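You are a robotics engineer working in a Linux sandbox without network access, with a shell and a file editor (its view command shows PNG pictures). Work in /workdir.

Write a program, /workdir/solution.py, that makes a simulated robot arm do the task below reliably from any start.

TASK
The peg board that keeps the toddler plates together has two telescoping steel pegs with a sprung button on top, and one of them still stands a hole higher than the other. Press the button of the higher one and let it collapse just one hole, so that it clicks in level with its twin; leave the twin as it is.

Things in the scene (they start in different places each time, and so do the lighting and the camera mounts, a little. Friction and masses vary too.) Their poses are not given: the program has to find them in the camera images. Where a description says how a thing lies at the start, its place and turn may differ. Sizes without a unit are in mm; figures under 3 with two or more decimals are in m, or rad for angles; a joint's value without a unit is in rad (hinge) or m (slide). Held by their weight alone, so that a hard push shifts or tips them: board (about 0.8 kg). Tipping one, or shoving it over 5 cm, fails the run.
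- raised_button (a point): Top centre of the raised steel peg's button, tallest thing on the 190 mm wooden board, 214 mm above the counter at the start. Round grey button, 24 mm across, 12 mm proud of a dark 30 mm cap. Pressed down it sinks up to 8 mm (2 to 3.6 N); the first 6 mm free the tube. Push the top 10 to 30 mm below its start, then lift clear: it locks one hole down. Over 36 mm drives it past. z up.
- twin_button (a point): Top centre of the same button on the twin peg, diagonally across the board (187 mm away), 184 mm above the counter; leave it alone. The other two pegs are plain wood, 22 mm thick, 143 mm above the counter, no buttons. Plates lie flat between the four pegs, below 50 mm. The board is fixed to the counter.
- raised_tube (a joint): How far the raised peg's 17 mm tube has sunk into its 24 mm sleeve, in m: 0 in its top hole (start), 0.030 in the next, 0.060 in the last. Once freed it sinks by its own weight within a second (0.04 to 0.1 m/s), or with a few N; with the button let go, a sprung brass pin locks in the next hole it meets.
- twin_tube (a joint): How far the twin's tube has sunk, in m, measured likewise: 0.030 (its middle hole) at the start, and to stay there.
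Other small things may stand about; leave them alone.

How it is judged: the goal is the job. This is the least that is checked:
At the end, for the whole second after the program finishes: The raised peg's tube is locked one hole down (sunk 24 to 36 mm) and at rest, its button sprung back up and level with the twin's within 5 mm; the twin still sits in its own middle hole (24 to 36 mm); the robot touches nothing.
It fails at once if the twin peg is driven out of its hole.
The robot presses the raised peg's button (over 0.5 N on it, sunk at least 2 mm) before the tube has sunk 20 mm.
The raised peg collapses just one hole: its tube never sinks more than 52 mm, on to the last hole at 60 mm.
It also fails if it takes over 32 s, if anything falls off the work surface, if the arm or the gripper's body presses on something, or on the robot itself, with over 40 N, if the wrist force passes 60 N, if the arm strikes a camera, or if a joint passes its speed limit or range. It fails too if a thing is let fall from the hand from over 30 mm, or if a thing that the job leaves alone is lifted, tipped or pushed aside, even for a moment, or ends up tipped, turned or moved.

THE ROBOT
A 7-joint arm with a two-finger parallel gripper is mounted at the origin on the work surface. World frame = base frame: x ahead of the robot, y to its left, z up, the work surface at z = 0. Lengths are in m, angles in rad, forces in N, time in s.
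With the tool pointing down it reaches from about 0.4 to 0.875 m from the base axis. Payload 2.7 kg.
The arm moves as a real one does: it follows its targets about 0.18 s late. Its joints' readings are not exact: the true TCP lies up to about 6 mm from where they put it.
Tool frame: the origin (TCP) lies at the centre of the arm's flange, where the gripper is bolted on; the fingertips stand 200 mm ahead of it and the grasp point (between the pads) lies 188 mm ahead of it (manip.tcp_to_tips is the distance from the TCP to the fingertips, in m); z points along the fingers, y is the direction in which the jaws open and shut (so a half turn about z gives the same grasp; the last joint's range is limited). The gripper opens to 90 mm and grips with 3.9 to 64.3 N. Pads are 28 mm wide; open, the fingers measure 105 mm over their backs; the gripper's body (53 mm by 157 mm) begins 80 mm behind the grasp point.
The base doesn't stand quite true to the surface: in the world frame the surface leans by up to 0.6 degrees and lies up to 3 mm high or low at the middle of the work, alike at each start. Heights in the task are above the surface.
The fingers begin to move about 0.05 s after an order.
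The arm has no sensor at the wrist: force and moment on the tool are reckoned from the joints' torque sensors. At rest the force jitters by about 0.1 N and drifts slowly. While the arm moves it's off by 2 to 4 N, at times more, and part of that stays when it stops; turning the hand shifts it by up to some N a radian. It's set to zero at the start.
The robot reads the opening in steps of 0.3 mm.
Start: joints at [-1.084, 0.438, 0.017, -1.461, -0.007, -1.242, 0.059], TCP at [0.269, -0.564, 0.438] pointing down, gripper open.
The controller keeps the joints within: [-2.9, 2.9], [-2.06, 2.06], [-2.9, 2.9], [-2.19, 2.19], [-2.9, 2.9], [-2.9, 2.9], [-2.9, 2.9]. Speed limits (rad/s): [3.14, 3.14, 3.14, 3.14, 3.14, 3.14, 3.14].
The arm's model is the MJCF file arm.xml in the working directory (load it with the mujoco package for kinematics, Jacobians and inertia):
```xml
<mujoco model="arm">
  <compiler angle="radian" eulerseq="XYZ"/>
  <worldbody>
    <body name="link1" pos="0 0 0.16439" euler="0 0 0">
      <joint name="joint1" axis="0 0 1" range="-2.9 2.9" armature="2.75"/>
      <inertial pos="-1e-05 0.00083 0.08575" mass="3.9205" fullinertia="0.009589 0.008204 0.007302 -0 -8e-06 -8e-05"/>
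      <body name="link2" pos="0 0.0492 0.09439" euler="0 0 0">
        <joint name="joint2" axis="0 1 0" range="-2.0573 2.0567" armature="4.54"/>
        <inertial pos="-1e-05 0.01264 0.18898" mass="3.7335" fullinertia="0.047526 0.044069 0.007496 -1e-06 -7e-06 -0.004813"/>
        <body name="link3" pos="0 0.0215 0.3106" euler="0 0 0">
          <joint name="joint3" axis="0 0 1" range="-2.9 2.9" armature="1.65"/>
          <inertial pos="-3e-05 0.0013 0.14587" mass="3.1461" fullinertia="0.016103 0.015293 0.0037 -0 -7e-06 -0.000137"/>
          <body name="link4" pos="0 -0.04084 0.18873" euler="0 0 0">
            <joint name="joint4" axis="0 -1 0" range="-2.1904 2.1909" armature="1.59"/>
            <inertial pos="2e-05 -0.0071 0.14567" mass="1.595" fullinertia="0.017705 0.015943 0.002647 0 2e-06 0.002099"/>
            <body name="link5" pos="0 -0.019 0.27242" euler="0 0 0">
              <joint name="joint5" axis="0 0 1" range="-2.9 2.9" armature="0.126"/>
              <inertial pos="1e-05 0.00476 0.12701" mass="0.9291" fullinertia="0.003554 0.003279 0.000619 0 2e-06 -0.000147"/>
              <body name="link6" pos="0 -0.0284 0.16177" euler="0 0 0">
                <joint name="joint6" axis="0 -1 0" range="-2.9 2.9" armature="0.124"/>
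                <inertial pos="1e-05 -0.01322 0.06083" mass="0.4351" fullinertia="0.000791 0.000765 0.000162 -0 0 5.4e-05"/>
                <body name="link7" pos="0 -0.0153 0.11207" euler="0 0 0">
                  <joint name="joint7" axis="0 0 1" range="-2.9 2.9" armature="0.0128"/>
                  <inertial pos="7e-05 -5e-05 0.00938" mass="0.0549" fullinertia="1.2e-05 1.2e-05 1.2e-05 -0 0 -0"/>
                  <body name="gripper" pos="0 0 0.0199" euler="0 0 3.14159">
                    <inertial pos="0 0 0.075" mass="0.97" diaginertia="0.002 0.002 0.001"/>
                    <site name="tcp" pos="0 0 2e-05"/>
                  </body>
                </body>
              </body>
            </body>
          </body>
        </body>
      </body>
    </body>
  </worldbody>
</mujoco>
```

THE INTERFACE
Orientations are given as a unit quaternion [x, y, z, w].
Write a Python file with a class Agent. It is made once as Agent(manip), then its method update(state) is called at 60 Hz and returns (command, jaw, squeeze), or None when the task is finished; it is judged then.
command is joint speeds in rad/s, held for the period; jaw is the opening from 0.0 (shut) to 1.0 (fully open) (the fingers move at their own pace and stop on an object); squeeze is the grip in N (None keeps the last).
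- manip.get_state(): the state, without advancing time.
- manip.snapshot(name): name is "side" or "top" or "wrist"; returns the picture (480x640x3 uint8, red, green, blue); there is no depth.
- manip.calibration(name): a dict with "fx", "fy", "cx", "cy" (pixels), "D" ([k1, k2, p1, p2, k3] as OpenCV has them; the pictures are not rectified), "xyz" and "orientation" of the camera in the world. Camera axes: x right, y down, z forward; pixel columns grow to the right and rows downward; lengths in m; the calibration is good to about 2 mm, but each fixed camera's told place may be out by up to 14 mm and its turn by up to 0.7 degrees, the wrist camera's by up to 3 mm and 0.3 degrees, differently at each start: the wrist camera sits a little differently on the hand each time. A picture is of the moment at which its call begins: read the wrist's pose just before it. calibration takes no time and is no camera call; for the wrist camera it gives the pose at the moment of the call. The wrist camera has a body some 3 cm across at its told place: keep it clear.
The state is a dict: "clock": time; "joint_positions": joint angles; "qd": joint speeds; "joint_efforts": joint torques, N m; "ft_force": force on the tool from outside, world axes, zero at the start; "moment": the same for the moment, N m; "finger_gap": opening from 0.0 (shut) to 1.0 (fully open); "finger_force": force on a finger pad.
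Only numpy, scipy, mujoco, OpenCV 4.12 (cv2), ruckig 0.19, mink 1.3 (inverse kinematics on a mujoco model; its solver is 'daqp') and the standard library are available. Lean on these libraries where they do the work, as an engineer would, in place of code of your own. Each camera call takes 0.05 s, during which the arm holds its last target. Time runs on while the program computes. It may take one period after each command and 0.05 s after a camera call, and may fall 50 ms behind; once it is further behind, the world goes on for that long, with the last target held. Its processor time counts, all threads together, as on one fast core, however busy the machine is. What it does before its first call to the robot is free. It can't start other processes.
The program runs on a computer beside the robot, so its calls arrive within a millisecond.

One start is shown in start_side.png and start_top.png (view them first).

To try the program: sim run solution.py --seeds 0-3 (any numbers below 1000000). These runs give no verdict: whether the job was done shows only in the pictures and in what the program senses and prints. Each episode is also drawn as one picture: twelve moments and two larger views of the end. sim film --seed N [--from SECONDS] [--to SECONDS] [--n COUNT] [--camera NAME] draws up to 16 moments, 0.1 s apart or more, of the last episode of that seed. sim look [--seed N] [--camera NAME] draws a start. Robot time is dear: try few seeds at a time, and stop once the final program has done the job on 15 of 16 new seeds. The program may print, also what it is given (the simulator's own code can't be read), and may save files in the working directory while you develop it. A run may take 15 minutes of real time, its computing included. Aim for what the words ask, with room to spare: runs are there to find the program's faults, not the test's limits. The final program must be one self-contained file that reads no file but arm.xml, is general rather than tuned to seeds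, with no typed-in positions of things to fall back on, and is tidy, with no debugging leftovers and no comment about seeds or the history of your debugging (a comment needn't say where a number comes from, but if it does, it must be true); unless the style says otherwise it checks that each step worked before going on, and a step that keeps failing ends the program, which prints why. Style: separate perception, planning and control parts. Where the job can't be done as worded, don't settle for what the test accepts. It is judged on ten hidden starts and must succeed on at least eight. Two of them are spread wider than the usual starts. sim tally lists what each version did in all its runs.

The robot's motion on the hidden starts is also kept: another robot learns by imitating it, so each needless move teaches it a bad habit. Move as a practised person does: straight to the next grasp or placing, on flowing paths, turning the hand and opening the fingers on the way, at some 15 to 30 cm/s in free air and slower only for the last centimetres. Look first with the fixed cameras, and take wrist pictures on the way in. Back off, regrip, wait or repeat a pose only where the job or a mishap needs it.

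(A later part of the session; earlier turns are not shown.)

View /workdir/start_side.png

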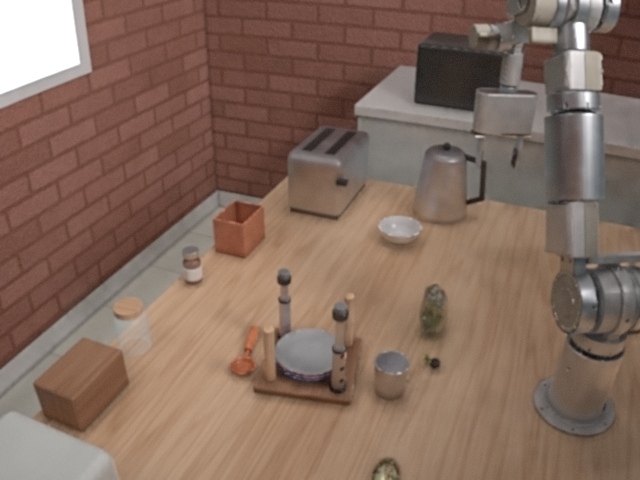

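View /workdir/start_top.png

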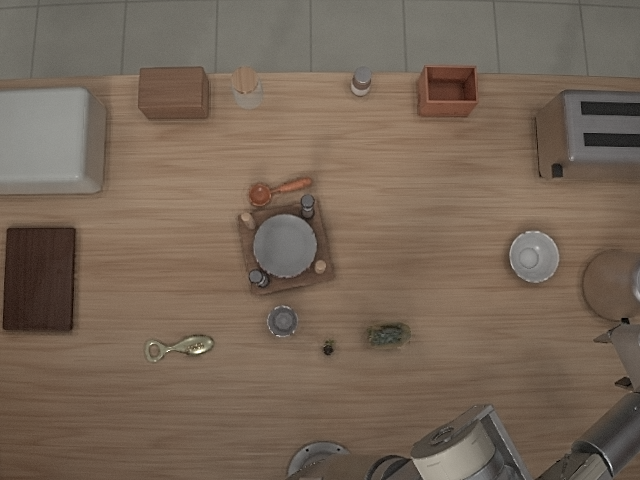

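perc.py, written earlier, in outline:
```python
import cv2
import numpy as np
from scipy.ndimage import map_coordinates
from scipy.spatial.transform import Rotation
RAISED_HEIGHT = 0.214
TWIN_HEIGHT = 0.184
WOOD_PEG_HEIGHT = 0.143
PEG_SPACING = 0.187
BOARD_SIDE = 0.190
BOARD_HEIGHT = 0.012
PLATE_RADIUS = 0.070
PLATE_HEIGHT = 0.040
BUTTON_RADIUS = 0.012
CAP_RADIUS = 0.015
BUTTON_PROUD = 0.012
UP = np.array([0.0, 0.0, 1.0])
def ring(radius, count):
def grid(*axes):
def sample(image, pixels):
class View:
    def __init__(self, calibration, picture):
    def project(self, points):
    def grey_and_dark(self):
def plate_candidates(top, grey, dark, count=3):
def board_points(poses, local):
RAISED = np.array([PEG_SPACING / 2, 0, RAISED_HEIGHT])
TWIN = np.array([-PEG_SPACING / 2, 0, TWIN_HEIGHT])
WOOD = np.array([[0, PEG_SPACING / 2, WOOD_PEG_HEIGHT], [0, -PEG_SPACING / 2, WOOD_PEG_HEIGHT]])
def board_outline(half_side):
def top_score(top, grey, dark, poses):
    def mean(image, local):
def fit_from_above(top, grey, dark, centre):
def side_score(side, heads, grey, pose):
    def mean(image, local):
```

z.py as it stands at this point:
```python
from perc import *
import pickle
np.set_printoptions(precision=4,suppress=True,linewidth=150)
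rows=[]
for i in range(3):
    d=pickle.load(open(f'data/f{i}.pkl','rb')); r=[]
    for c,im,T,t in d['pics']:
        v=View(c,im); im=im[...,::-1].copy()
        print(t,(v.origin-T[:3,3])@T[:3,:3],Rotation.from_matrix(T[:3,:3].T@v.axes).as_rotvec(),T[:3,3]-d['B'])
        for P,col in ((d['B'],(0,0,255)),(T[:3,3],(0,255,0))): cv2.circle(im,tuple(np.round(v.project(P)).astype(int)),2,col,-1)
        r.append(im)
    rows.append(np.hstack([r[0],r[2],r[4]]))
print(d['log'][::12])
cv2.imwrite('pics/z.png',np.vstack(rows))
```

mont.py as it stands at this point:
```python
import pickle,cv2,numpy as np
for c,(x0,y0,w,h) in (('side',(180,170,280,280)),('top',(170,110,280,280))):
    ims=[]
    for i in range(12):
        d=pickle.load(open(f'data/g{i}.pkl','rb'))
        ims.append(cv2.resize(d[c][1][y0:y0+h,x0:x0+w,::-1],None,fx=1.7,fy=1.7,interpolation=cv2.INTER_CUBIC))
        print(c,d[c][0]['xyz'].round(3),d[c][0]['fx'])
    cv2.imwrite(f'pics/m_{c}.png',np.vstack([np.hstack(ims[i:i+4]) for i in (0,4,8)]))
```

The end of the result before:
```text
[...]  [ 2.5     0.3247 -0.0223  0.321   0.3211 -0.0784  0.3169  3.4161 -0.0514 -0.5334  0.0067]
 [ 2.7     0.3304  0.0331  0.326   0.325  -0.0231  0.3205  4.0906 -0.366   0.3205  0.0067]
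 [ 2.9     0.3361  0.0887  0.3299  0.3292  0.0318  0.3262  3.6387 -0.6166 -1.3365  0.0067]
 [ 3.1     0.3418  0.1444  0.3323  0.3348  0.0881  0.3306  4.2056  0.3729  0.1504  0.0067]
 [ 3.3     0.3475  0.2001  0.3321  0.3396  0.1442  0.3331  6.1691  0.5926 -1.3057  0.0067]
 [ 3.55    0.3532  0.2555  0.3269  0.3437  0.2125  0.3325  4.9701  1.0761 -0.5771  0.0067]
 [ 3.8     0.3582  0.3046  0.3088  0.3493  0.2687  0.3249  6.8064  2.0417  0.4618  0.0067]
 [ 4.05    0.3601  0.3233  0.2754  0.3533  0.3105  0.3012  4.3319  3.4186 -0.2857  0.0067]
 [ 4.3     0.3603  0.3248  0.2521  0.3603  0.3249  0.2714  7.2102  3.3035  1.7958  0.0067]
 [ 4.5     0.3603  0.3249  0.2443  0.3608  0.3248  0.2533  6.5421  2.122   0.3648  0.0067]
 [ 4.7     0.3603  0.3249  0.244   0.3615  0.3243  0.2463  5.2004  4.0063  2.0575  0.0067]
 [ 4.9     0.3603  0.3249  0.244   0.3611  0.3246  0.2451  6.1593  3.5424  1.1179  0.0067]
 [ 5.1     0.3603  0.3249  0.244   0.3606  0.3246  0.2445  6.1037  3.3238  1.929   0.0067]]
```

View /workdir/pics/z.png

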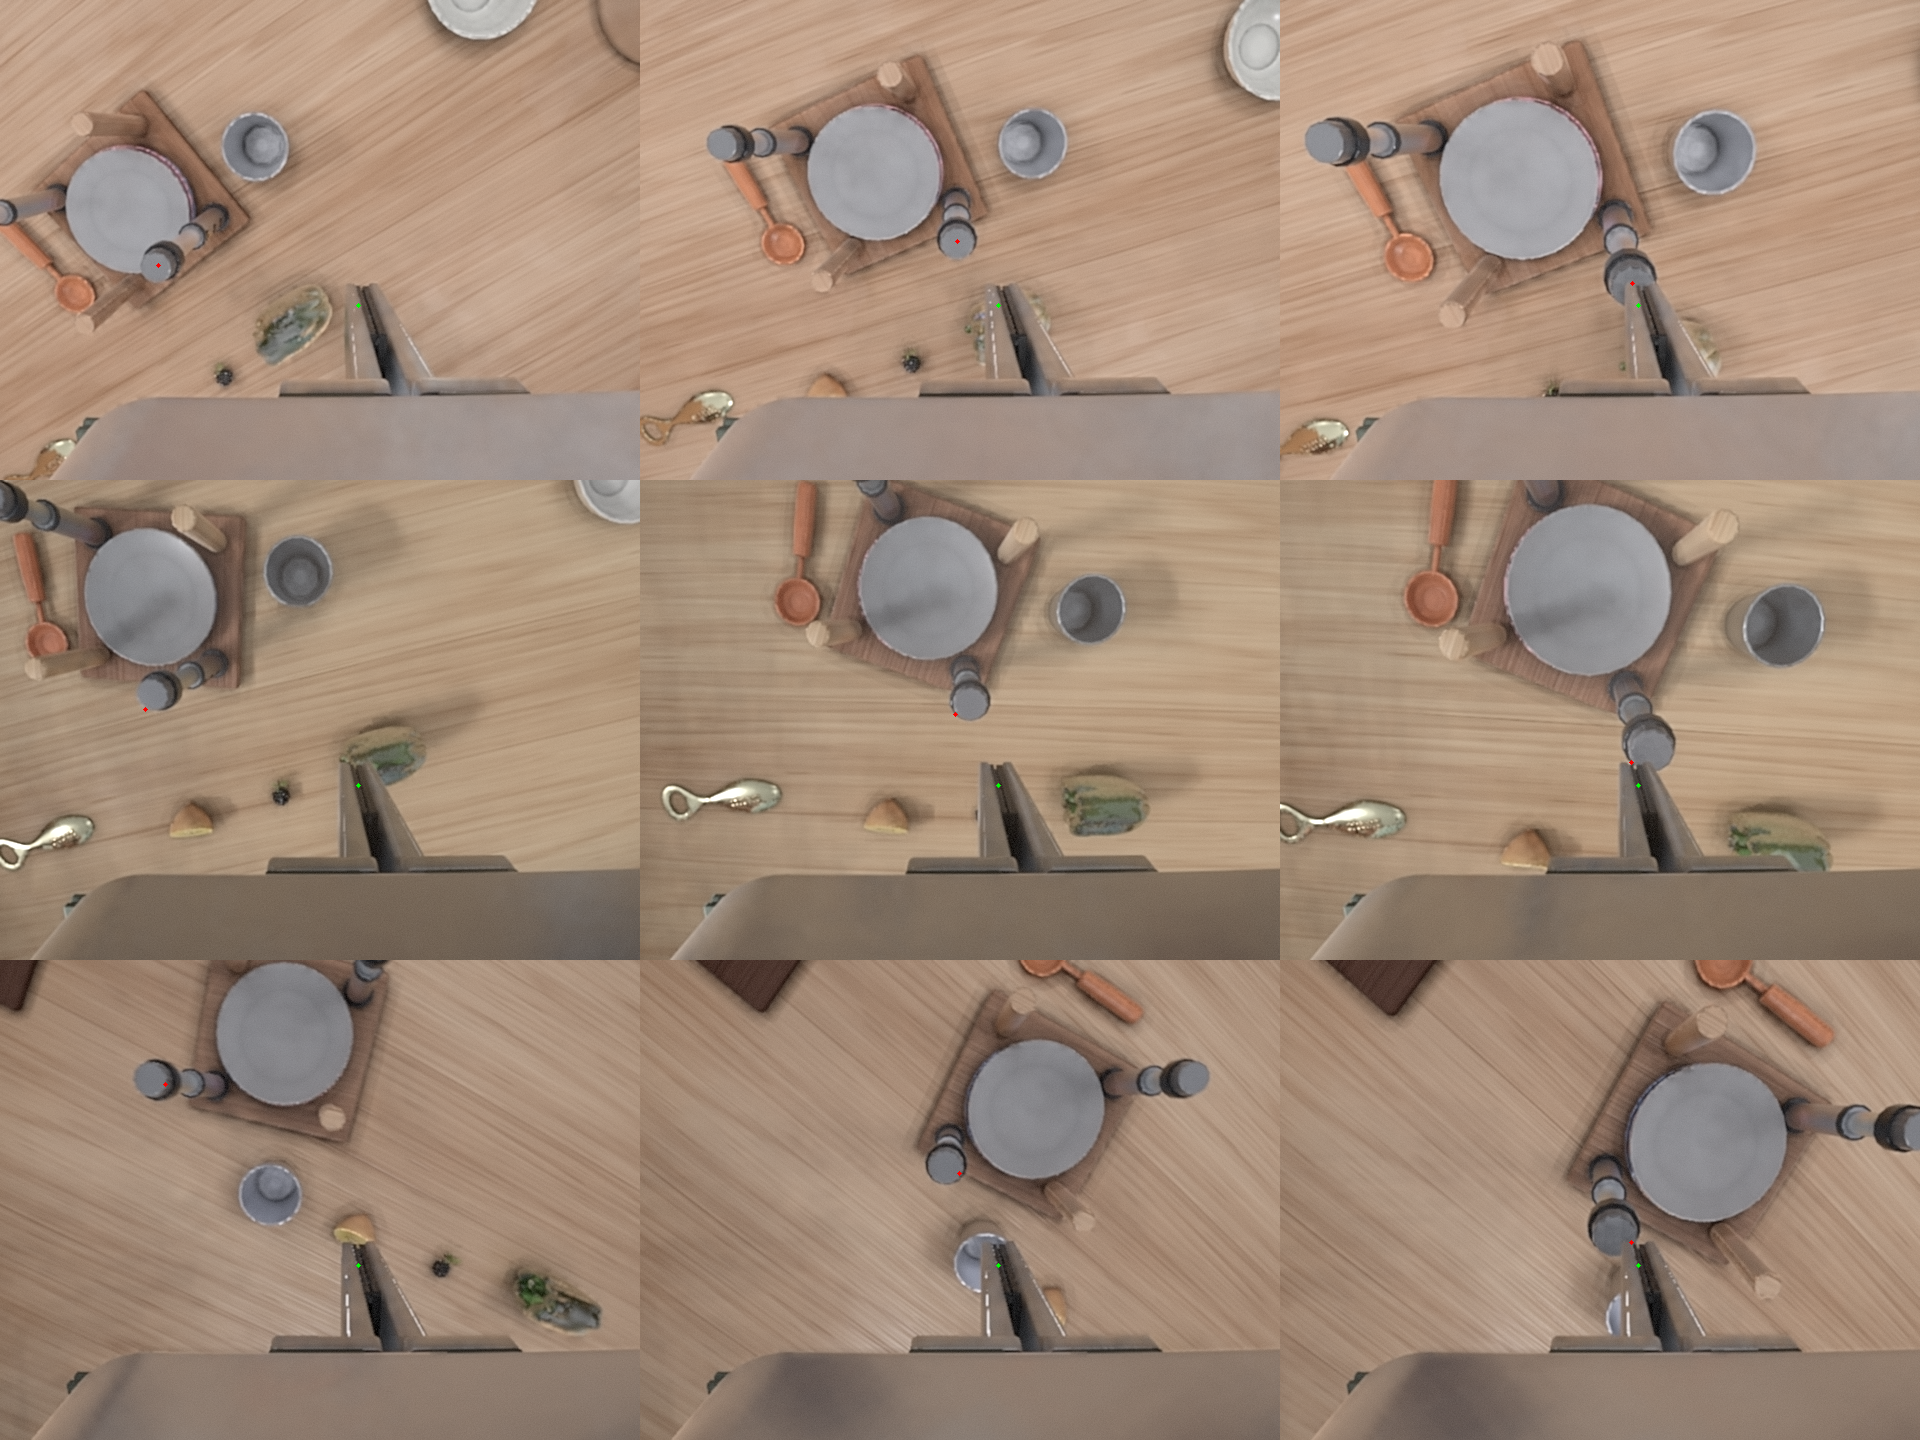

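```bash
cd /workdir; cat > z.py <<'E'
from perc import *
import pickle
rows=[]
for i in range(3):
    d=pickle.load(open(f'data/f{i}.pkl','rb')); r=[]
    for c,im,T,t in d['pics'][:4]:
        v=View(c,im)
        r.append(cv2.resize(cv2.getRectSubPix(im[...,::-1].copy(),(110,110),tuple(v.project(d['B']-.01*UP))),None,fx=4,fy=4,interpolation=cv2.INTER_CUBIC))
    rows.append(np.hstack(r))
cv2.imwrite('pics/z.png',np.vstack(rows))
E
python3 z.py
```

View /workdir/pics/z.png

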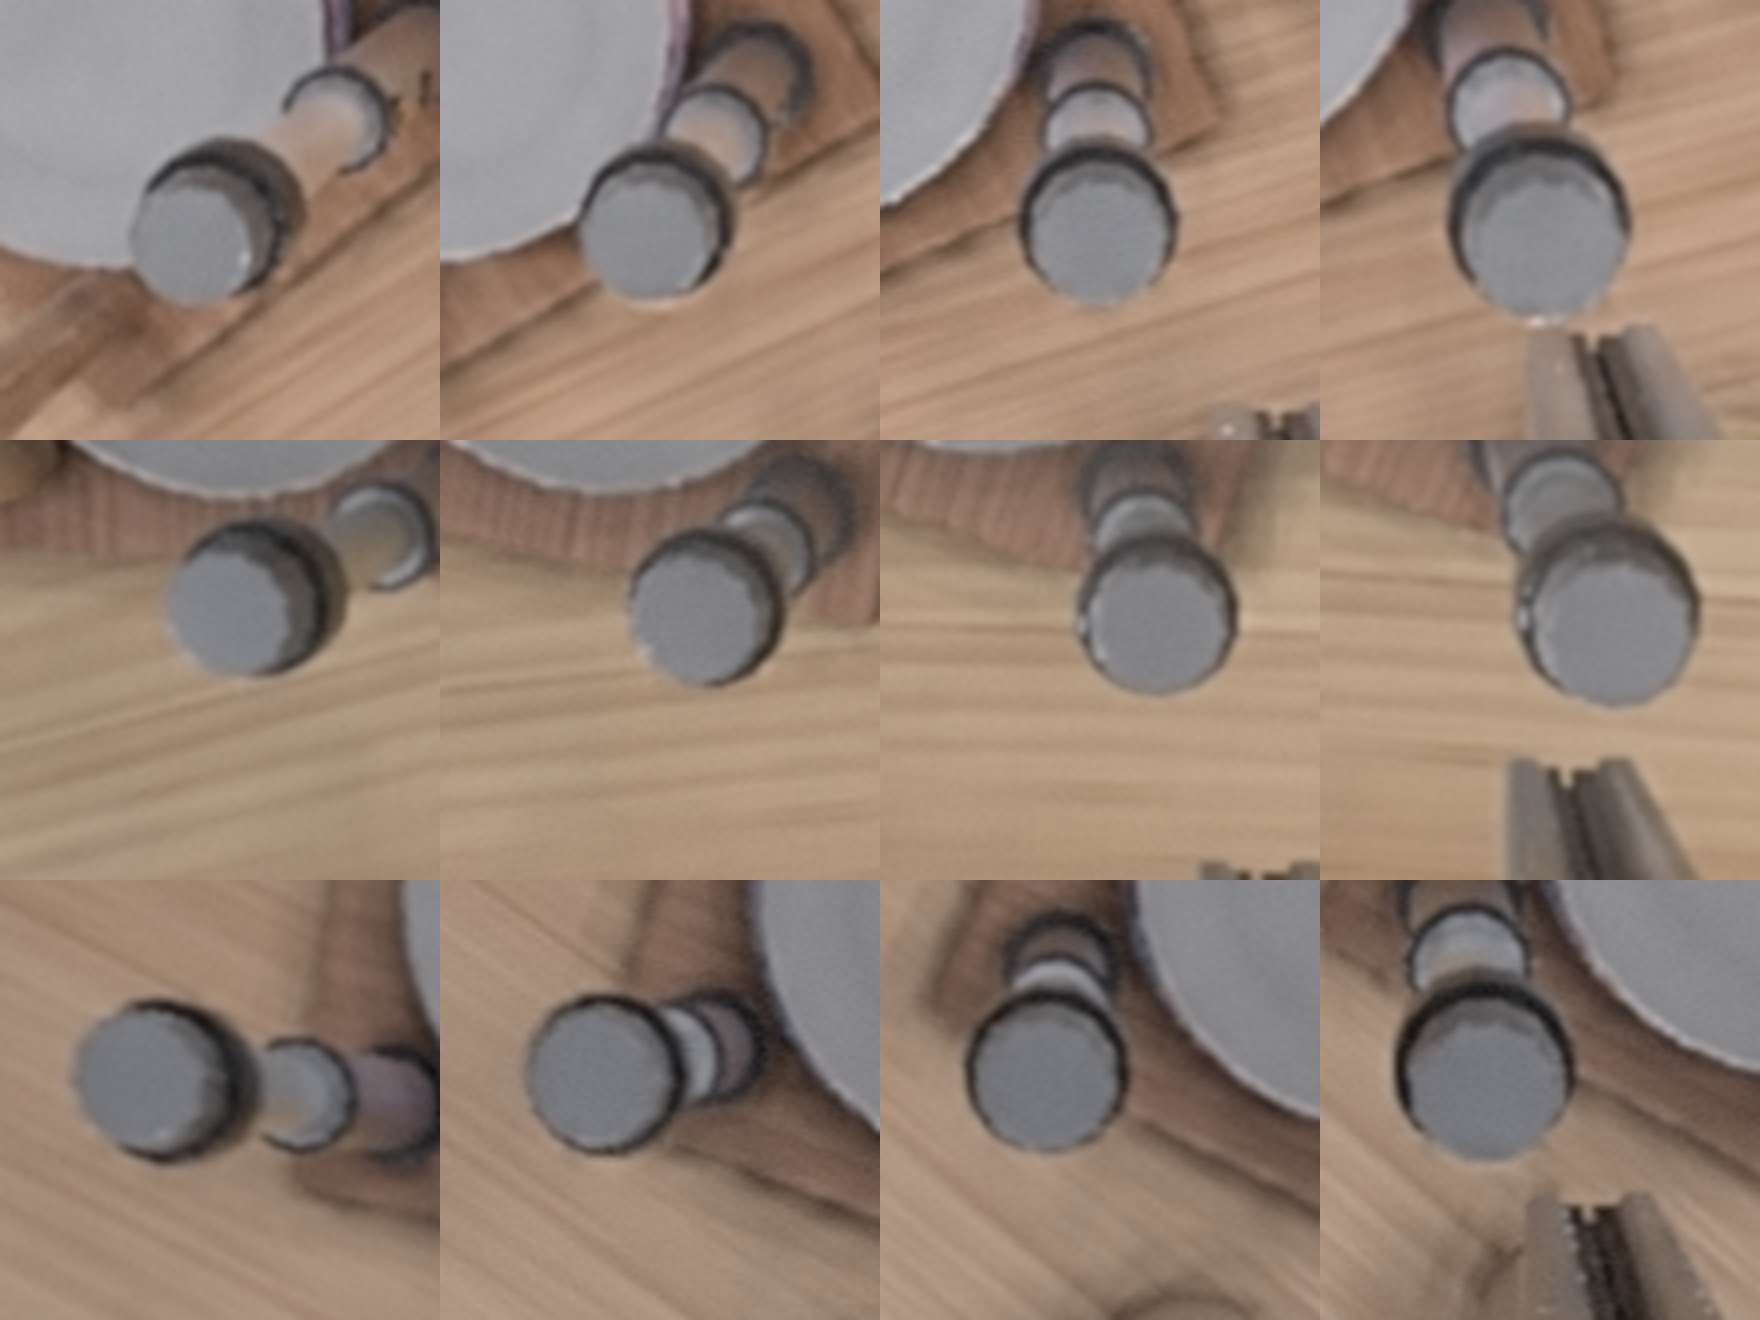

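```bash
cd /workdir; cat > solution.py <<'E'
"""Press the raised telescoping peg down one hole, level with its twin.

The fixed cameras give the board's pose and tell the two steel pegs apart. The arm
arcs over to the raised one with its fingers shutting, triangulates the button from
wrist pictures on the way in, presses, lifts clear and measures the button's height.
"""
import cv2
import mink
import mujoco
import numpy as np
import ruckig
from scipy.interpolate import BPoly, CubicSpline
from scipy.ndimage import map_coordinates
from scipy.spatial.transform import Rotation

PERIOD = 1 / 60
UP = np.array([0.0, 0.0, 1.0])

# The peg board. Its own frame has x towards the raised peg.
BOARD_SIDE = 0.190
BOARD_HEIGHT = 0.012
PLATE_RADIUS = 0.070
PLATE_HEIGHT = 0.040
PEG_OFFSET = 0.187 / 2
RAISED = np.array([PEG_OFFSET, 0, 0.214])
TWIN = np.array([-PEG_OFFSET, 0, 0.184])
WOOD_PEGS = np.array([[0, PEG_OFFSET, 0.143], [0, -PEG_OFFSET, 0.143]])
HOLE_PITCH = 0.030
BUTTON_RADIUS = 0.012
BUTTON_PROUD = 0.012
CAP_RADIUS = 0.015


class Failure(Exception):
    """A step did not work and cannot be made good."""


# ---------------------------------------------------------------- perception

MIN_BOARD_SCORE = 1.3
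MIN_BUTTON_SCORE = 1.0
RAY_SIGMA = 0.0007       # scatter of a wrist camera ray at the button
HEIGHT_SIGMA = 0.004     # how well the stated height holds in the arm's own frame
MAX_RAY_MISS = 0.003


def ring(radius, count):
    angle = np.linspace(0, 2 * np.pi, count, endpoint=False)
    return radius * np.stack([np.cos(angle), np.sin(angle), 0 * angle], -1)


def grid(*axes):
    return np.stack(np.meshgrid(*axes, indexing="ij"), -1).reshape(-1, len(axes))


def span(reach, step):
    return np.linspace(-reach, reach, 2 * round(reach / step) + 1)


def sample(image, pixels):
    return map_coordinates(image, [pixels[..., 1], pixels[..., 0]], order=1, mode="nearest")


class View:
    """A picture with its camera, as maps of how much greyer and darker it is than the counter."""

    def __init__(self, calibration, picture):
        self.origin = np.asarray(calibration["xyz"], float)
        self.axes = Rotation.from_quat(calibration["orientation"]).as_matrix()
        self.focal = np.array([calibration["fx"], calibration["fy"]])
        self.centre = np.array([calibration["cx"], calibration["cy"]])
        self.distortion = np.asarray(calibration["D"], float)

        logs = cv2.log(cv2.GaussianBlur(picture.astype(np.float32), (0, 0), 0.8) + 3)
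        warmth = logs[..., 0] - logs[..., 2]
        light = (logs[..., 0] + logs[..., 1] + logs[..., 2]) / 3
        middle = np.s_[160:380:4, 100:540:4]
        self.grey = np.clip(1 - warmth / max(np.median(warmth[middle]), 0.15), -0.3, 1)
        self.dark = np.clip((np.median(light[middle]) - light) / 0.6, -0.3, 1)
        self.light = light

    def project(self, points):
        local = (points - self.origin) @ self.axes
        x, y = local[..., 0] / local[..., 2], local[..., 1] / local[..., 2]
        k1, k2, p1, p2, k3 = self.distortion
        r2 = np.minimum(x * x + y * y, 1.5)  # the lens model folds back far outside the picture
        radial = 1 + r2 * (k1 + r2 * (k2 + r2 * k3))
        u = x * radial + 2 * p1 * x * y + p2 * (r2 + 2 * x * x)
        v = y * radial + 2 * p2 * x * y + p1 * (r2 + 2 * y * y)
        return np.stack([u, v], -1) * self.focal + self.centre


def board_to_world(poses, local):
    """World positions [pose, point, xyz] of board-frame points, for poses (x, y, yaw)."""
    poses = np.atleast_2d(poses)
    cos, sin = np.cos(poses[:, 2:]), np.sin(poses[:, 2:])
    x, y, z = np.reshape(local, (-1, 3)).T
    return np.stack([poses[:, :1] + cos * x - sin * y,
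                     poses[:, 1:2] + sin * x + cos * y, z + 0 * cos], -1)


def board_outline(half_side):
    corners = ring(half_side * np.sqrt(2), 4) + BOARD_HEIGHT * UP
    share = np.linspace(0, 1, 6, endpoint=False)[:, None, None]
    return corners * share + np.roll(corners, 1, 0) * (1 - share)


def plate_candidates(top, count=3):
    """The places within reach that look most like a grey plate on a dark board."""
    step = 0.004
    xs, ys = np.arange(0.1, 1.0, step), np.arange(-0.7, 0.7, step)
    points = grid(xs, ys, [PLATE_HEIGHT])
    pixels = top.project(points).reshape(len(xs), len(ys), 2)
    radius = np.hypot(*np.meshgrid(*[span(BOARD_SIDE / 2, step)] * 2))
    disc = radius < PLATE_RADIUS
    rim = ~disc & (radius < BOARD_SIDE / 2)
    disc, rim = disc / disc.sum(), rim / rim.sum()
    score = (cv2.filter2D(sample(top.grey, pixels), -1, disc - rim)
             + 0.5 * cv2.filter2D(sample(top.dark, pixels), -1, rim))
    peaks = np.flatnonzero(score == cv2.dilate(score, np.ones((25, 25), np.uint8)))
    return points[peaks[np.argsort(-score.flat[peaks])[:count]], :2]


def best_from_above(top, poses):
    """(score, pose) of the board pose that agrees best with the top picture."""
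    def mean(image, local):
        return sample(image, top.project(board_to_world(poses, local))).mean(1)

    plate, buttons = PLATE_HEIGHT * UP, np.array([RAISED, TWIN])[:, None]
    score = (mean(top.grey, plate + ring(PLATE_RADIUS - 0.005, 16))
             - mean(top.grey, plate + ring(PLATE_RADIUS + 0.005, 16))
             + mean(top.dark, board_outline(BOARD_SIDE / 2 - 0.005))
             - mean(top.dark, board_outline(BOARD_SIDE / 2 + 0.007))
             + mean(top.grey, buttons + ring(0.6 * BUTTON_RADIUS, 5))
             + 0.5 * mean(top.dark, buttons + ring((BUTTON_RADIUS + CAP_RADIUS) / 2, 8))
             - 0.5 * mean(top.grey + top.dark, WOOD_PEGS[:, None] + ring(0.005, 3)))
    return score.max(), poses[score.argmax()]


def side_agreement(side, pose):
    """How well the side picture shows both peg heads and the plate where a pose puts them."""
    steel = side.grey + side.dark
    heads = cv2.GaussianBlur(steel, (0, 0), 3) - cv2.GaussianBlur(steel, (0, 0), 10)
    shifts = grid(*[span(30, 1.5)] * 2)[:, None]  # pixels: the two cameras' mounting errors

    def mean(image, local):
        return sample(image, side.project(board_to_world(pose, local)) + shifts).mean(1)

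    plate = PLATE_HEIGHT * UP
    return np.max(2 * mean(heads, np.array([RAISED, TWIN]) - BUTTON_PROUD * UP)
                  + 0.5 * mean(side.grey, plate + ring(PLATE_RADIUS - 0.008, 12))
                  - 0.5 * mean(side.grey, plate + ring(PLATE_RADIUS + 0.012, 12)))


def find_steel_pegs(top, side):
    """The (x, y) of the raised peg and of its twin, or None if no board shows."""
    yaws = np.radians(np.arange(0, 360, 3))
    score, rough = max((best_from_above(top, grid([x], [y], yaws)) for x, y in plate_candidates(top)),
                       key=lambda fit: fit[0])
    if score < MIN_BOARD_SCORE:
        return None
    shift, turn = span(0.004, 0.002), np.radians(span(6, 1.5))
    fits = [best_from_above(top, rough + grid(shift, shift, turn + flip)) for flip in (0, np.pi)]
    _, pose = max(fits, key=lambda fit: fit[0] + side_agreement(side, fit[1]))
    return board_to_world(pose, [RAISED, TWIN])[0, :, :2]


def best_button(view, centres):
    """(score, centre) of the place most like an even grey disc standing on a dark cap."""
    def look(offsets):
        pixels = view.project(centres[:, None] + offsets)
        return sample(view.light, pixels), sample(view.grey, pixels)

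    sight = centres.mean(0) - view.origin
    cap = ring((BUTTON_RADIUS + CAP_RADIUS) / 2, 20) - BUTTON_PROUD * UP
    behind_button = np.linalg.norm(cap + sight * BUTTON_PROUD / sight[2], axis=1) < BUTTON_RADIUS + 0.0015
    core_light, core_grey = (v.mean(1, keepdims=True) for v in look(ring(0.004, 4)))

    def unlike_core(radius):
        light, grey = look(ring(radius, 16))
        return np.minimum(np.hypot(3 * (light - core_light), grey - core_grey), 0.8).mean(1)

    cap_contrast = np.clip(core_light - look(cap[~behind_button])[0], -0.2, 0.7).mean(1)
    score = (0.5 * core_grey[:, 0] + cap_contrast
             + unlike_core(BUTTON_RADIUS + 0.001) - 1.5 * unlike_core(BUTTON_RADIUS - 0.002))
    return score.max(), centres[score.argmax()]


def find_button(view, near, reach=0.036):
    """Where the line of sight to the button passes the height of `near`, or None."""
    _, centre = best_button(view, near + grid(span(reach, 0.002), span(reach, 0.002), [0]))
    score, centre = best_button(view, centre + grid(*[span(0.002, 0.00025)] * 2, [0]))
    return centre if score > MIN_BUTTON_SCORE else None


def measure_drop(view, button):
    """How far the button now stands below the point `button`, or None if it doesn't show."""
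    sight = button - view.origin
    across = np.cross(UP, sight) / np.hypot(*sight[:2])
    steps = grid(np.arange(-0.010, 2.4 * HOLE_PITCH, 0.001), span(0.002, 0.0005))
    score, centre = best_button(view, button - steps[:, :1] * UP + steps[:, 1:] * across)
    return button[2] - centre[2] if score > MIN_BUTTON_SCORE else None


class ButtonTrack:
    """The top centre of the button to be pressed, refined by each wrist picture."""

    def __init__(self, place):
        self.point = np.append(place, RAISED[2])
        self.rays = []

    def add(self, view):
        seen = find_button(view, self.point)
        if seen is not None:
            self.rays.append((seen, (seen - view.origin) / np.linalg.norm(seen - view.origin)))
            self.point = self._intersect(HEIGHT_SIGMA)

    def _intersect(self, height_sigma):
        """Least squares point of the rays and of the raised button's stated height."""
        rows = [(np.eye(3) - np.outer(along, along)) / RAY_SIGMA for _, along in self.rays]
        values = [row @ through for row, (through, _) in zip(rows, self.rays)]
        return np.linalg.lstsq(np.vstack(rows + [UP / height_sigma]),
                               np.hstack(values + [RAISED[2] / height_sigma]), rcond=None)[0]

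    def stereo_height(self):
        """The height by the pictures alone, or None unless they agree on one point."""
        if len(self.rays) < 2:
            return None
        point = self._intersect(height_sigma=1.0)
        miss = max(np.linalg.norm(np.cross(point - through, along)) for through, along in self.rays)
        return point[2] if miss < MAX_RAY_MISS else None


# ------------------------------------------------------------------ planning

TRAVEL_SPEED = 0.28
PRESS_SPEED = 0.05
ACCELERATION = 0.6
JERK = 4.0
SLOW_HEIGHT = 0.012            # above the button: from here on at the pressing speed
CLEAR_HEIGHT = 0.060           # above the button: the fingers no longer hide it
PRESS_DEPTHS = (0.020, 0.026)  # first and second try, within the 10 to 30 mm that lock one hole down
LOOK_DISTANCES = (0.20, 0.125)  # from fingertips to button, for the wrist pictures
INNER_RADIUS = 0.55            # keeps the arc from cutting close by the base


def approach_path(start, button, depth):
    """An arc from `start` that comes down plumb on the button and goes on `depth` below it."""
    middle = 0.65 * start + 0.35 * button
    middle[:2] *= max(1, INNER_RADIUS / np.hypot(*middle[:2]))
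    middle[2] = button[2] + 0.11
    controls = np.array([start, middle, button + 0.16 * UP, button + 0.14 * UP, button + 0.03 * UP])
    arc = BPoly(controls[:, None], [0, 1])(np.linspace(0, 1, 100))
    return np.vstack([arc[:-1], np.linspace(arc[-1], button - depth * UP, 10)])


def standoff(button):
    """A point off to the side of the button, from which to approach it afresh."""
    sideways = np.cross(button, UP)
    return button + 0.20 * sideways / np.linalg.norm(sideways) + 0.12 * UP


class Stroke:
    """Jerk-limited progress along a path, which can be shifted smoothly while under way."""

    def __init__(self, path):
        distance = np.append(0, np.cumsum(np.linalg.norm(np.diff(path, axis=0), axis=1)))
        self.curve = CubicSpline(distance, path)
        self.length = distance[-1]
        self.progress = Ramp(1, TRAVEL_SPEED)
        self.shift = Ramp(3, 0.1)
        self.head_for(0)

    def head_for(self, short_of_end, limit=TRAVEL_SPEED, arrival_speed=0.0):
        self.progress.aim([self.length - short_of_end], [arrival_speed], limit)

    def shift_to(self, offset):
        self.shift.aim(list(offset), [0.0] * 3)

    @property
    def arrived(self):
        return self.progress.arrived

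    def step(self):
        return self.curve(self.progress.step()[0]) + self.shift.step()


class Ramp:
    """Online jerk-limited motion of a few coordinates that start at rest at zero."""

    def __init__(self, count, limit):
        self.generator = ruckig.Ruckig(count, PERIOD)
        self.input, self.output = ruckig.InputParameter(count), ruckig.OutputParameter(count)
        self.input.current_position = self.input.target_position = [0.0] * count
        self.input.max_velocity = [limit] * count
        self.input.max_acceleration = [ACCELERATION] * count
        self.input.max_jerk = [JERK] * count
        self.arrived = True

    def aim(self, position, velocity, limit=None):
        self.input.target_position, self.input.target_velocity = position, velocity
        if limit is not None:
            self.input.max_velocity = [limit] * len(position)
        self.arrived = False

    def step(self):
        if not self.arrived:
            self.arrived = self.generator.update(self.input, self.output) == ruckig.Result.Finished
            self.output.pass_to_input(self.input)
        return np.array(self.input.current_position)


# ------------------------------------------------------------------- control

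JOINT_SPEED_LIMIT = 1.5
SHUT = 0.0
SQUEEZE = 15.0
FORCE_LIMIT = 15.0   # well above what the button needs and the force estimate's error
SETTLED = 0.002
SETTLE_TIME = 0.6


class Arm:
    """Turns fingertip points into joint speeds. The hand points down and swings with the base."""

    def __init__(self, tcp_to_tips):
        spec = mujoco.MjSpec.from_file("arm.xml")
        spec.body("gripper").add_site(name="tips", pos=[0, 0, tcp_to_tips])
        model = spec.compile()
        self.commanded, self.measured = mink.Configuration(model), mink.Configuration(model)
        self.hand = mink.FrameTask("tips", "site", position_cost=1.0, orientation_cost=0.1)
        self.posture = mink.PostureTask(model, cost=[0, 0, 0.003, 0, 0.003, 0, 0])
        speeds = {model.joint(i).name: JOINT_SPEED_LIMIT for i in range(model.njnt)}
        self.limits = [mink.ConfigurationLimit(model, min_distance_from_limits=0.05),
                       mink.VelocityLimit(model, speeds)]
        self.home = None

    def start_at(self, joints):
        self.commanded.update(np.array(joints))
        self.posture.set_target(np.array(joints))
        self.home = self.commanded.get_transform_frame_to_world("tips", "site")

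    def target(self):
        return self.commanded.get_transform_frame_to_world("tips", "site").translation()

    def tips(self, joints):
        self.measured.update(np.array(joints))
        return self.measured.get_transform_frame_to_world("tips", "site").translation()

    def speeds_to(self, point):
        home = self.home.translation()
        swing = np.arctan2(point[1], point[0]) - np.arctan2(home[1], home[0])
        turn = mink.SO3.from_z_radians(swing) @ self.home.rotation()
        self.hand.set_target(mink.SE3.from_rotation_and_translation(turn, point))
        speeds = mink.solve_ik(self.commanded, [self.hand, self.posture], PERIOD, "daqp",
                               damping=1e-4, limits=self.limits)
        self.commanded.integrate_inplace(speeds, PERIOD)
        return speeds


class Agent:
    """Runs the job as a generator that yields one command per period."""

    def __init__(self, manip):
        self.manip = manip
        self.arm = Arm(manip.tcp_to_tips)
        self.state = None
        self.job = self.run()

    def update(self, state):
        self.state = state
        try:
            return next(self.job, None)
        except Failure as failure:
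            print(f"Stopped: {failure}")
            return None

    def run(self):
        self.arm.start_at(self.state["joint_positions"])
        stroke, button = yield from self.reach(*self.survey())
        for depth in PRESS_DEPTHS:
            stroke = stroke or Stroke(np.array([self.arm.target(), button - depth * UP]))
            yield from self.press(stroke, depth)
            yield from self.move_to(button + CLEAR_HEIGHT * UP)
            drop = yield from self.inspect(button)
            if drop > 1.5 * HOLE_PITCH:
                raise Failure(f"the peg sank {drop * 1000:.0f} mm, past the next hole")
            if drop > 0.75 * HOLE_PITCH:
                print(f"Done: the button stands {drop * 1000:.0f} mm lower, one hole down")
                return
            stroke = None
        raise Failure(f"the peg has sunk only {drop * 1000:.0f} mm after {len(PRESS_DEPTHS)} presses")

    def survey(self):
        for _ in range(3):
            pegs = find_steel_pegs(self.look("top"), self.look("side"))
            if pegs is not None:
                return pegs
        raise Failure("the fixed cameras show no peg board")

    def reach(self, place, other_place):
        """Set off for the raised button; return the stroke, still under way, once it is confirmed."""
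        for _ in range(3):
            track = ButtonTrack(place)
            planned = track.point
            stroke = Stroke(approach_path(self.arm.target(), planned, PRESS_DEPTHS[0]))
            stroke.head_for(PRESS_DEPTHS[0] + SLOW_HEIGHT, arrival_speed=PRESS_SPEED)
            for distance in LOOK_DISTANCES:
                while np.linalg.norm(self.tips() - track.point) > distance and not stroke.arrived:
                    yield self.command(stroke.step())
                track.add(self.look("wrist"))
                stroke.shift_to(track.point - planned)
            height = track.stereo_height()
            if height is not None and abs(height - RAISED[2]) < HOLE_PITCH / 2:
                return stroke, track.point

            stroke.head_for(PRESS_DEPTHS[0] + CLEAR_HEIGHT)
            yield from self.follow(stroke)
            if height is not None and abs(height - TWIN[2]) < HOLE_PITCH / 2:
                place, other_place = other_place, place
            yield from self.move_to(standoff(np.append(place, RAISED[2])))
        raise Failure("the wrist camera could not confirm the raised button")

    def press(self, stroke, depth):
        """Run the stroke to its end, slowly from just above the button; yield to a hard contact."""
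        if self.state["finger_gap"] > 0.1:
            raise Failure("the fingers did not shut")
        free_force = self.state["ft_force"][2]

        def blocked():
            return self.state["ft_force"][2] - free_force > FORCE_LIMIT

        stroke.head_for(depth + SLOW_HEIGHT, arrival_speed=PRESS_SPEED)
        yield from self.follow(stroke, blocked)
        stroke.head_for(0, limit=PRESS_SPEED)
        yield from self.follow(stroke, blocked)
        yield from self.settle(blocked)

    def inspect(self, button):
        """How far the button has dropped, once a tube still sinking has had time to lock."""
        for _ in range(3):
            drop = measure_drop(self.look("wrist"), button)
            if drop is not None and drop > 0.75 * HOLE_PITCH:
                break
            for _ in range(round(0.4 / PERIOD)):
                yield self.command(self.arm.target())
        if drop is None:
            raise Failure("the button does not show after the press, so its height is unchecked")
        return drop

    def move_to(self, point):
        yield from self.follow(Stroke(np.array([self.arm.target(), point])))
        yield from self.settle()

    def follow(self, stroke, stop=lambda: False):
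        while not stroke.arrived and not stop():
            yield self.command(stroke.step())

    def settle(self, stop=lambda: False):
        """Let the arm catch up with its target."""
        target = self.arm.target()
        for _ in range(round(SETTLE_TIME / PERIOD)):
            if np.linalg.norm(self.tips() - target) < SETTLED or stop():
                return
            yield self.command(target)

    def command(self, point):
        return self.arm.speeds_to(point), SHUT, SQUEEZE

    def tips(self):
        return self.arm.tips(self.state["joint_positions"])

    def look(self, camera):
        calibration = self.manip.calibration(camera)
        return View(calibration, self.manip.snapshot(camera))
E
cat > t2.py <<'E'
from solution import *
import solution as S, pickle,time
np.set_printoptions(precision=4,suppress=True,linewidth=150)
for i in range(12):
    d=pickle.load(open(f'data/g{i}.pkl','rb')); t=time.process_time()
    print(i,find_steel_pegs(View(*d['top']),View(*d['side']))[0],round(time.process_time()-t,3))
rows=[]
for i in range(3):
    d=pickle.load(open(f'data/f{i}.pkl','rb')); r=[]; tr=ButtonTrack(d['B'][:2])
    for c,im,T,t in d['pics'][:4]:
        t=time.process_time(); v=View(c,im); tr.add(v); t=time.process_time()-t
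        p=tr.rays[-1][0]
        C=p+grid(span(.05,.002),span(.05,.002),[0]); C=C[np.linalg.norm(C-p,axis=1)>.008]
        print(i,p,tr.point,tr.stereo_height(),round(best_button(v,p[None])[0],2),'runner-up',round(best_button(v,C)[0],2),round(t,3))
        u=v.project(p); z=cv2.resize(cv2.getRectSubPix(im[...,::-1].copy(),(81,81),tuple(u)),None,fx=5,fy=5,interpolation=cv2.INTER_CUBIC)
        for q in v.project(np.vstack([p+ring(.012,24),p-.012*UP+ring(.015,24)])): cv2.circle(z,tuple(np.round((q-u)*5+202).astype(int)),1,(0,255,0),-1)
        r.append(z)
    print('drop',[measure_drop(View(*d['pics'][k][:2]),tr.point+dz*UP) for k in (3,4) for dz in (0,.03)])
    rows.append(np.hstack(r))
cv2.imwrite('pics/z.png',np.vstack(rows))
for B in ([.36,.325,.214],[.3,.45,.214],[.42,0,.214],[.75,-.1,.214]):
    p=approach_path(np.array([.269,-.564,.238]),np.array(B),.02); print(np.hypot(*p[:,:2].T).min(),p[:,2].max(),Stroke(p).length,np.linalg.norm(p[0]-B))
E
python3 t2.py
```

View /workdir/pics/z.png

```text
0 [ 0.4693 -0.1311] 0.122
1 [0.4587 0.0316] 0.104
2 [ 0.6042 -0.0817] 0.104
3 [ 0.619  -0.1759] 0.097
4 [ 0.5534 -0.1496] 0.098
5 [0.5784 0.1071] 0.101
6 [ 0.6435 -0.078 ] 0.112
7 [ 0.703  -0.0176] 0.114
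8 [0.3603 0.3249] 0.095
9 [ 0.4364 -0.077 ] 0.089
10 [ 0.6406 -0.1123] 0.104
11 [ 0.557  -0.1431] 0.096
0 [ 0.469  -0.1283  0.214 ] [ 0.469  -0.1283  0.214 ] None 1.76 runner-up 1.07 0.03
0 [ 0.4683 -0.1296  0.214 ] [ 0.469  -0.1301  0.2168] 0.21974396787374084 1.79 runner-up 0.94 0.025
0 [ 0.4685 -0.1303  0.2168] [ 0.4689 -0.1303  0.2175] 0.2185714325422752 1.81 runner-up 0.74 0.022
0 [ 0.4684 -0.1306  0.2175] [ 0.4689 -0.1305  0.218 ] 0.21874849830753734 1.75 runner-up 0.66 0.029
drop [np.float64(0.0), np.float64(0.02999999999999997), np.float64(0.0010000000000000009), np.float64(0.030999999999999972)]
1 [0.4674 0.0213 0.214 ] [0.4674 0.0213 0.214 ] None 1.72 runner-up 1.02 0.028
1 [0.4667 0.0208 0.214 ] [0.4672 0.0207 0.2153] 0.21667124039645952 1.75 runner-up 0.87 0.022
1 [0.4667 0.0199 0.2153] [0.4673 0.0202 0.2167] 0.21747839866663957 1.59 runner-up 0.71 0.021
1 [0.467  0.0202 0.2167] [0.4672 0.0202 0.2168] 0.21724305108911432 1.57 runner-up 0.73 0.032
drop [np.float64(0.0), np.float64(0.02999999999999997), np.float64(0.0), np.float64(0.02999999999999997)]
2 [0.358  0.3359 0.214 ] [0.358  0.3359 0.214 ] None 1.82 runner-up 0.73 0.025
2 [0.358  0.3354 0.214 ] [0.3582 0.3354 0.215 ] 0.2160886656749461 1.75 runner-up 0.84 0.026
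2 [0.3577 0.3349 0.215 ] [0.3581 0.3351 0.2158] 0.2164427161021969 1.86 runner-up 0.85 0.022
2 [0.3576 0.3346 0.2158] [0.3581 0.335  0.2165] 0.2169211002513379 1.82 runner-up 0.91 0.033
drop [np.float64(-0.0010000000000000009), np.float64(0.02899999999999997), np.float64(0.0), np.float64(0.02999999999999997)]
0.3696604432294372 0.3405405368485759 1.0225751372244103 0.893967560932722
0.3468581468283277 0.3405405368485759 1.1450194619779086 1.0147576065248292
0.41468384495819305 0.3405405368485759 0.7155437716737882 0.5843569114847534
0.5926805850243011 0.3405405368485759 0.794446127976505 0.6687548130667921
```

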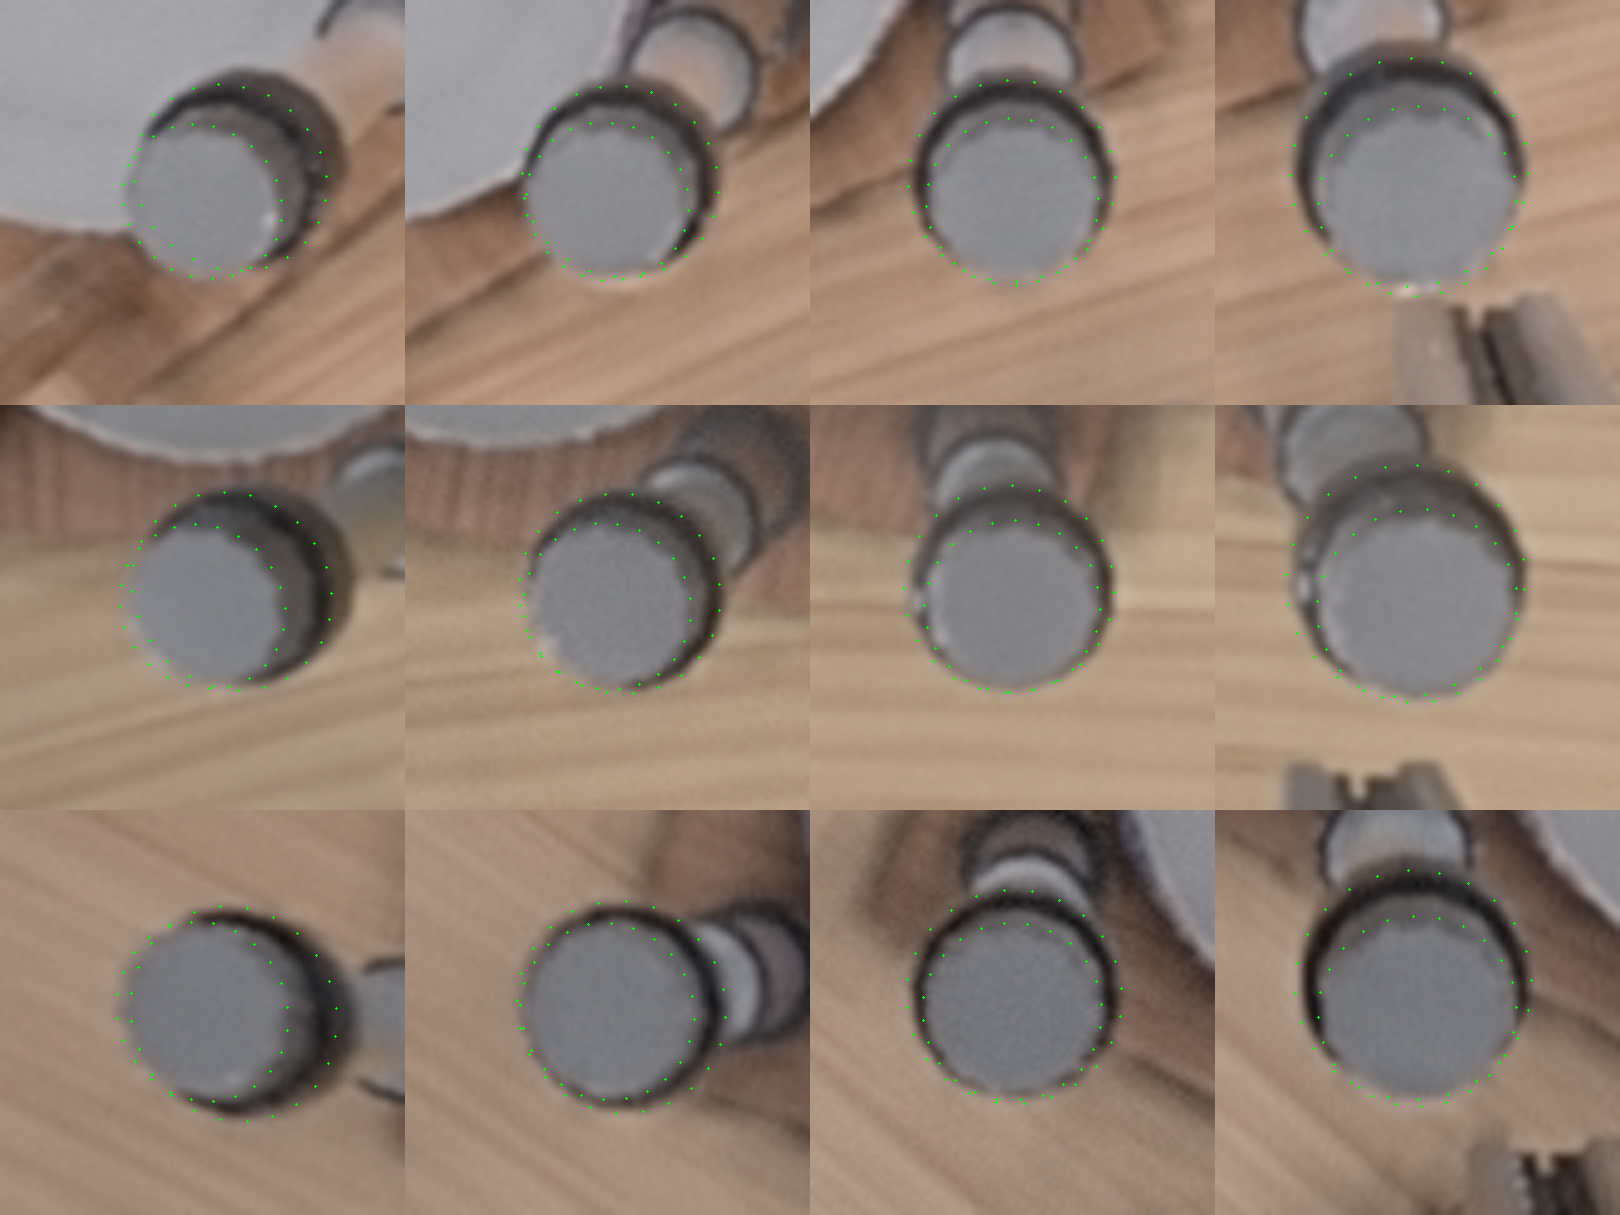

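```bash
cd /workdir; sed -i 's/^MIN_BUTTON_SCORE = 1.0/MIN_BUTTON_SCORE = 1.15/' solution.py; cat > wrap.txt <<'E'

import pickle, glob
_bb=best_button; SC=[]
def best_button(v,c):
    r=_bb(v,c); SC.append(round(float(r[0]),2)); return r
_sh=ButtonTrack.stereo_height; TR=[]
def sh(s):
    h=_sh(s); print('stereo',h,s.point.round(4)); TR.append(s.point); return h
ButtonTrack.stereo_height=sh
_A=Agent
class Agent(_A):
    log=[]; pics=[]
    def look(s,c):
        cal=s.manip.calibration(c); im=s.manip.snapshot(c); s.pics.append((c,cal,im,s.state['clock'])); return View(cal,im)
    def update(s,st):
        r=super().update(st)
        s.log.append((st['clock'],*s.arm.target(),*s.tips(),*st['ft_force'],*st['joint_positions']))
        if r is None:
            s.look('side'); n=len(glob.glob('data/r*.pkl')); print(n,SC)
            pickle.dump(dict(log=np.array(s.log),pics=s.pics,B=TR),open('data/r%d.pkl'%n,'wb'))
        return r
E
cat solution.py wrap.txt > dev.py; sim run dev.py --seeds 1-3
```

```text
seed 1: ran (6.58 s)
  peaks (forces smoothed over 0.04 s; joint_speed as a share of its limit): {'wrist_N': 13.99, 'joint_speed': 0.19}
  printed:
    stereo 0.21802589882170453 [0.4673 0.0201 0.2169]
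    Done: the button stands 30 mm lower, one hole down
    0 [1.61, 1.66, 1.59, 1.7, 1.58]
seed 2: ran (5.78 s)
  peaks (forces smoothed over 0.04 s; joint_speed as a share of its limit): {'wrist_N': 13.91, 'joint_speed': 0.15}
  printed:
    stereo 0.2175923607557867 [ 0.6085 -0.1754  0.2167]
    Done: the button stands 27 mm lower, one hole down
    2 [1.64, 1.62, 1.43, 1.74, 1.69]
seed 3: ran (6.47 s, 0.06 s of it while the program computed)
  peaks (forces smoothed over 0.04 s; joint_speed as a share of its limit): {'wrist_N': 12.59, 'joint_speed': 0.16}
  printed:
    stereo 0.21774177240826778 [ 0.606  -0.0696  0.2168]
    Done: the button stands 29 mm lower, one hole down
    1 [1.75, 1.79, 1.66, 1.87, 1.78]
seed 1 drawn, picture: /workdir/pics/film_18_1.png
seed 2 drawn, picture: /workdir/pics/film_18_2.png
seed 3 drawn, picture: /workdir/pics/film_18_3.png
3 run
```

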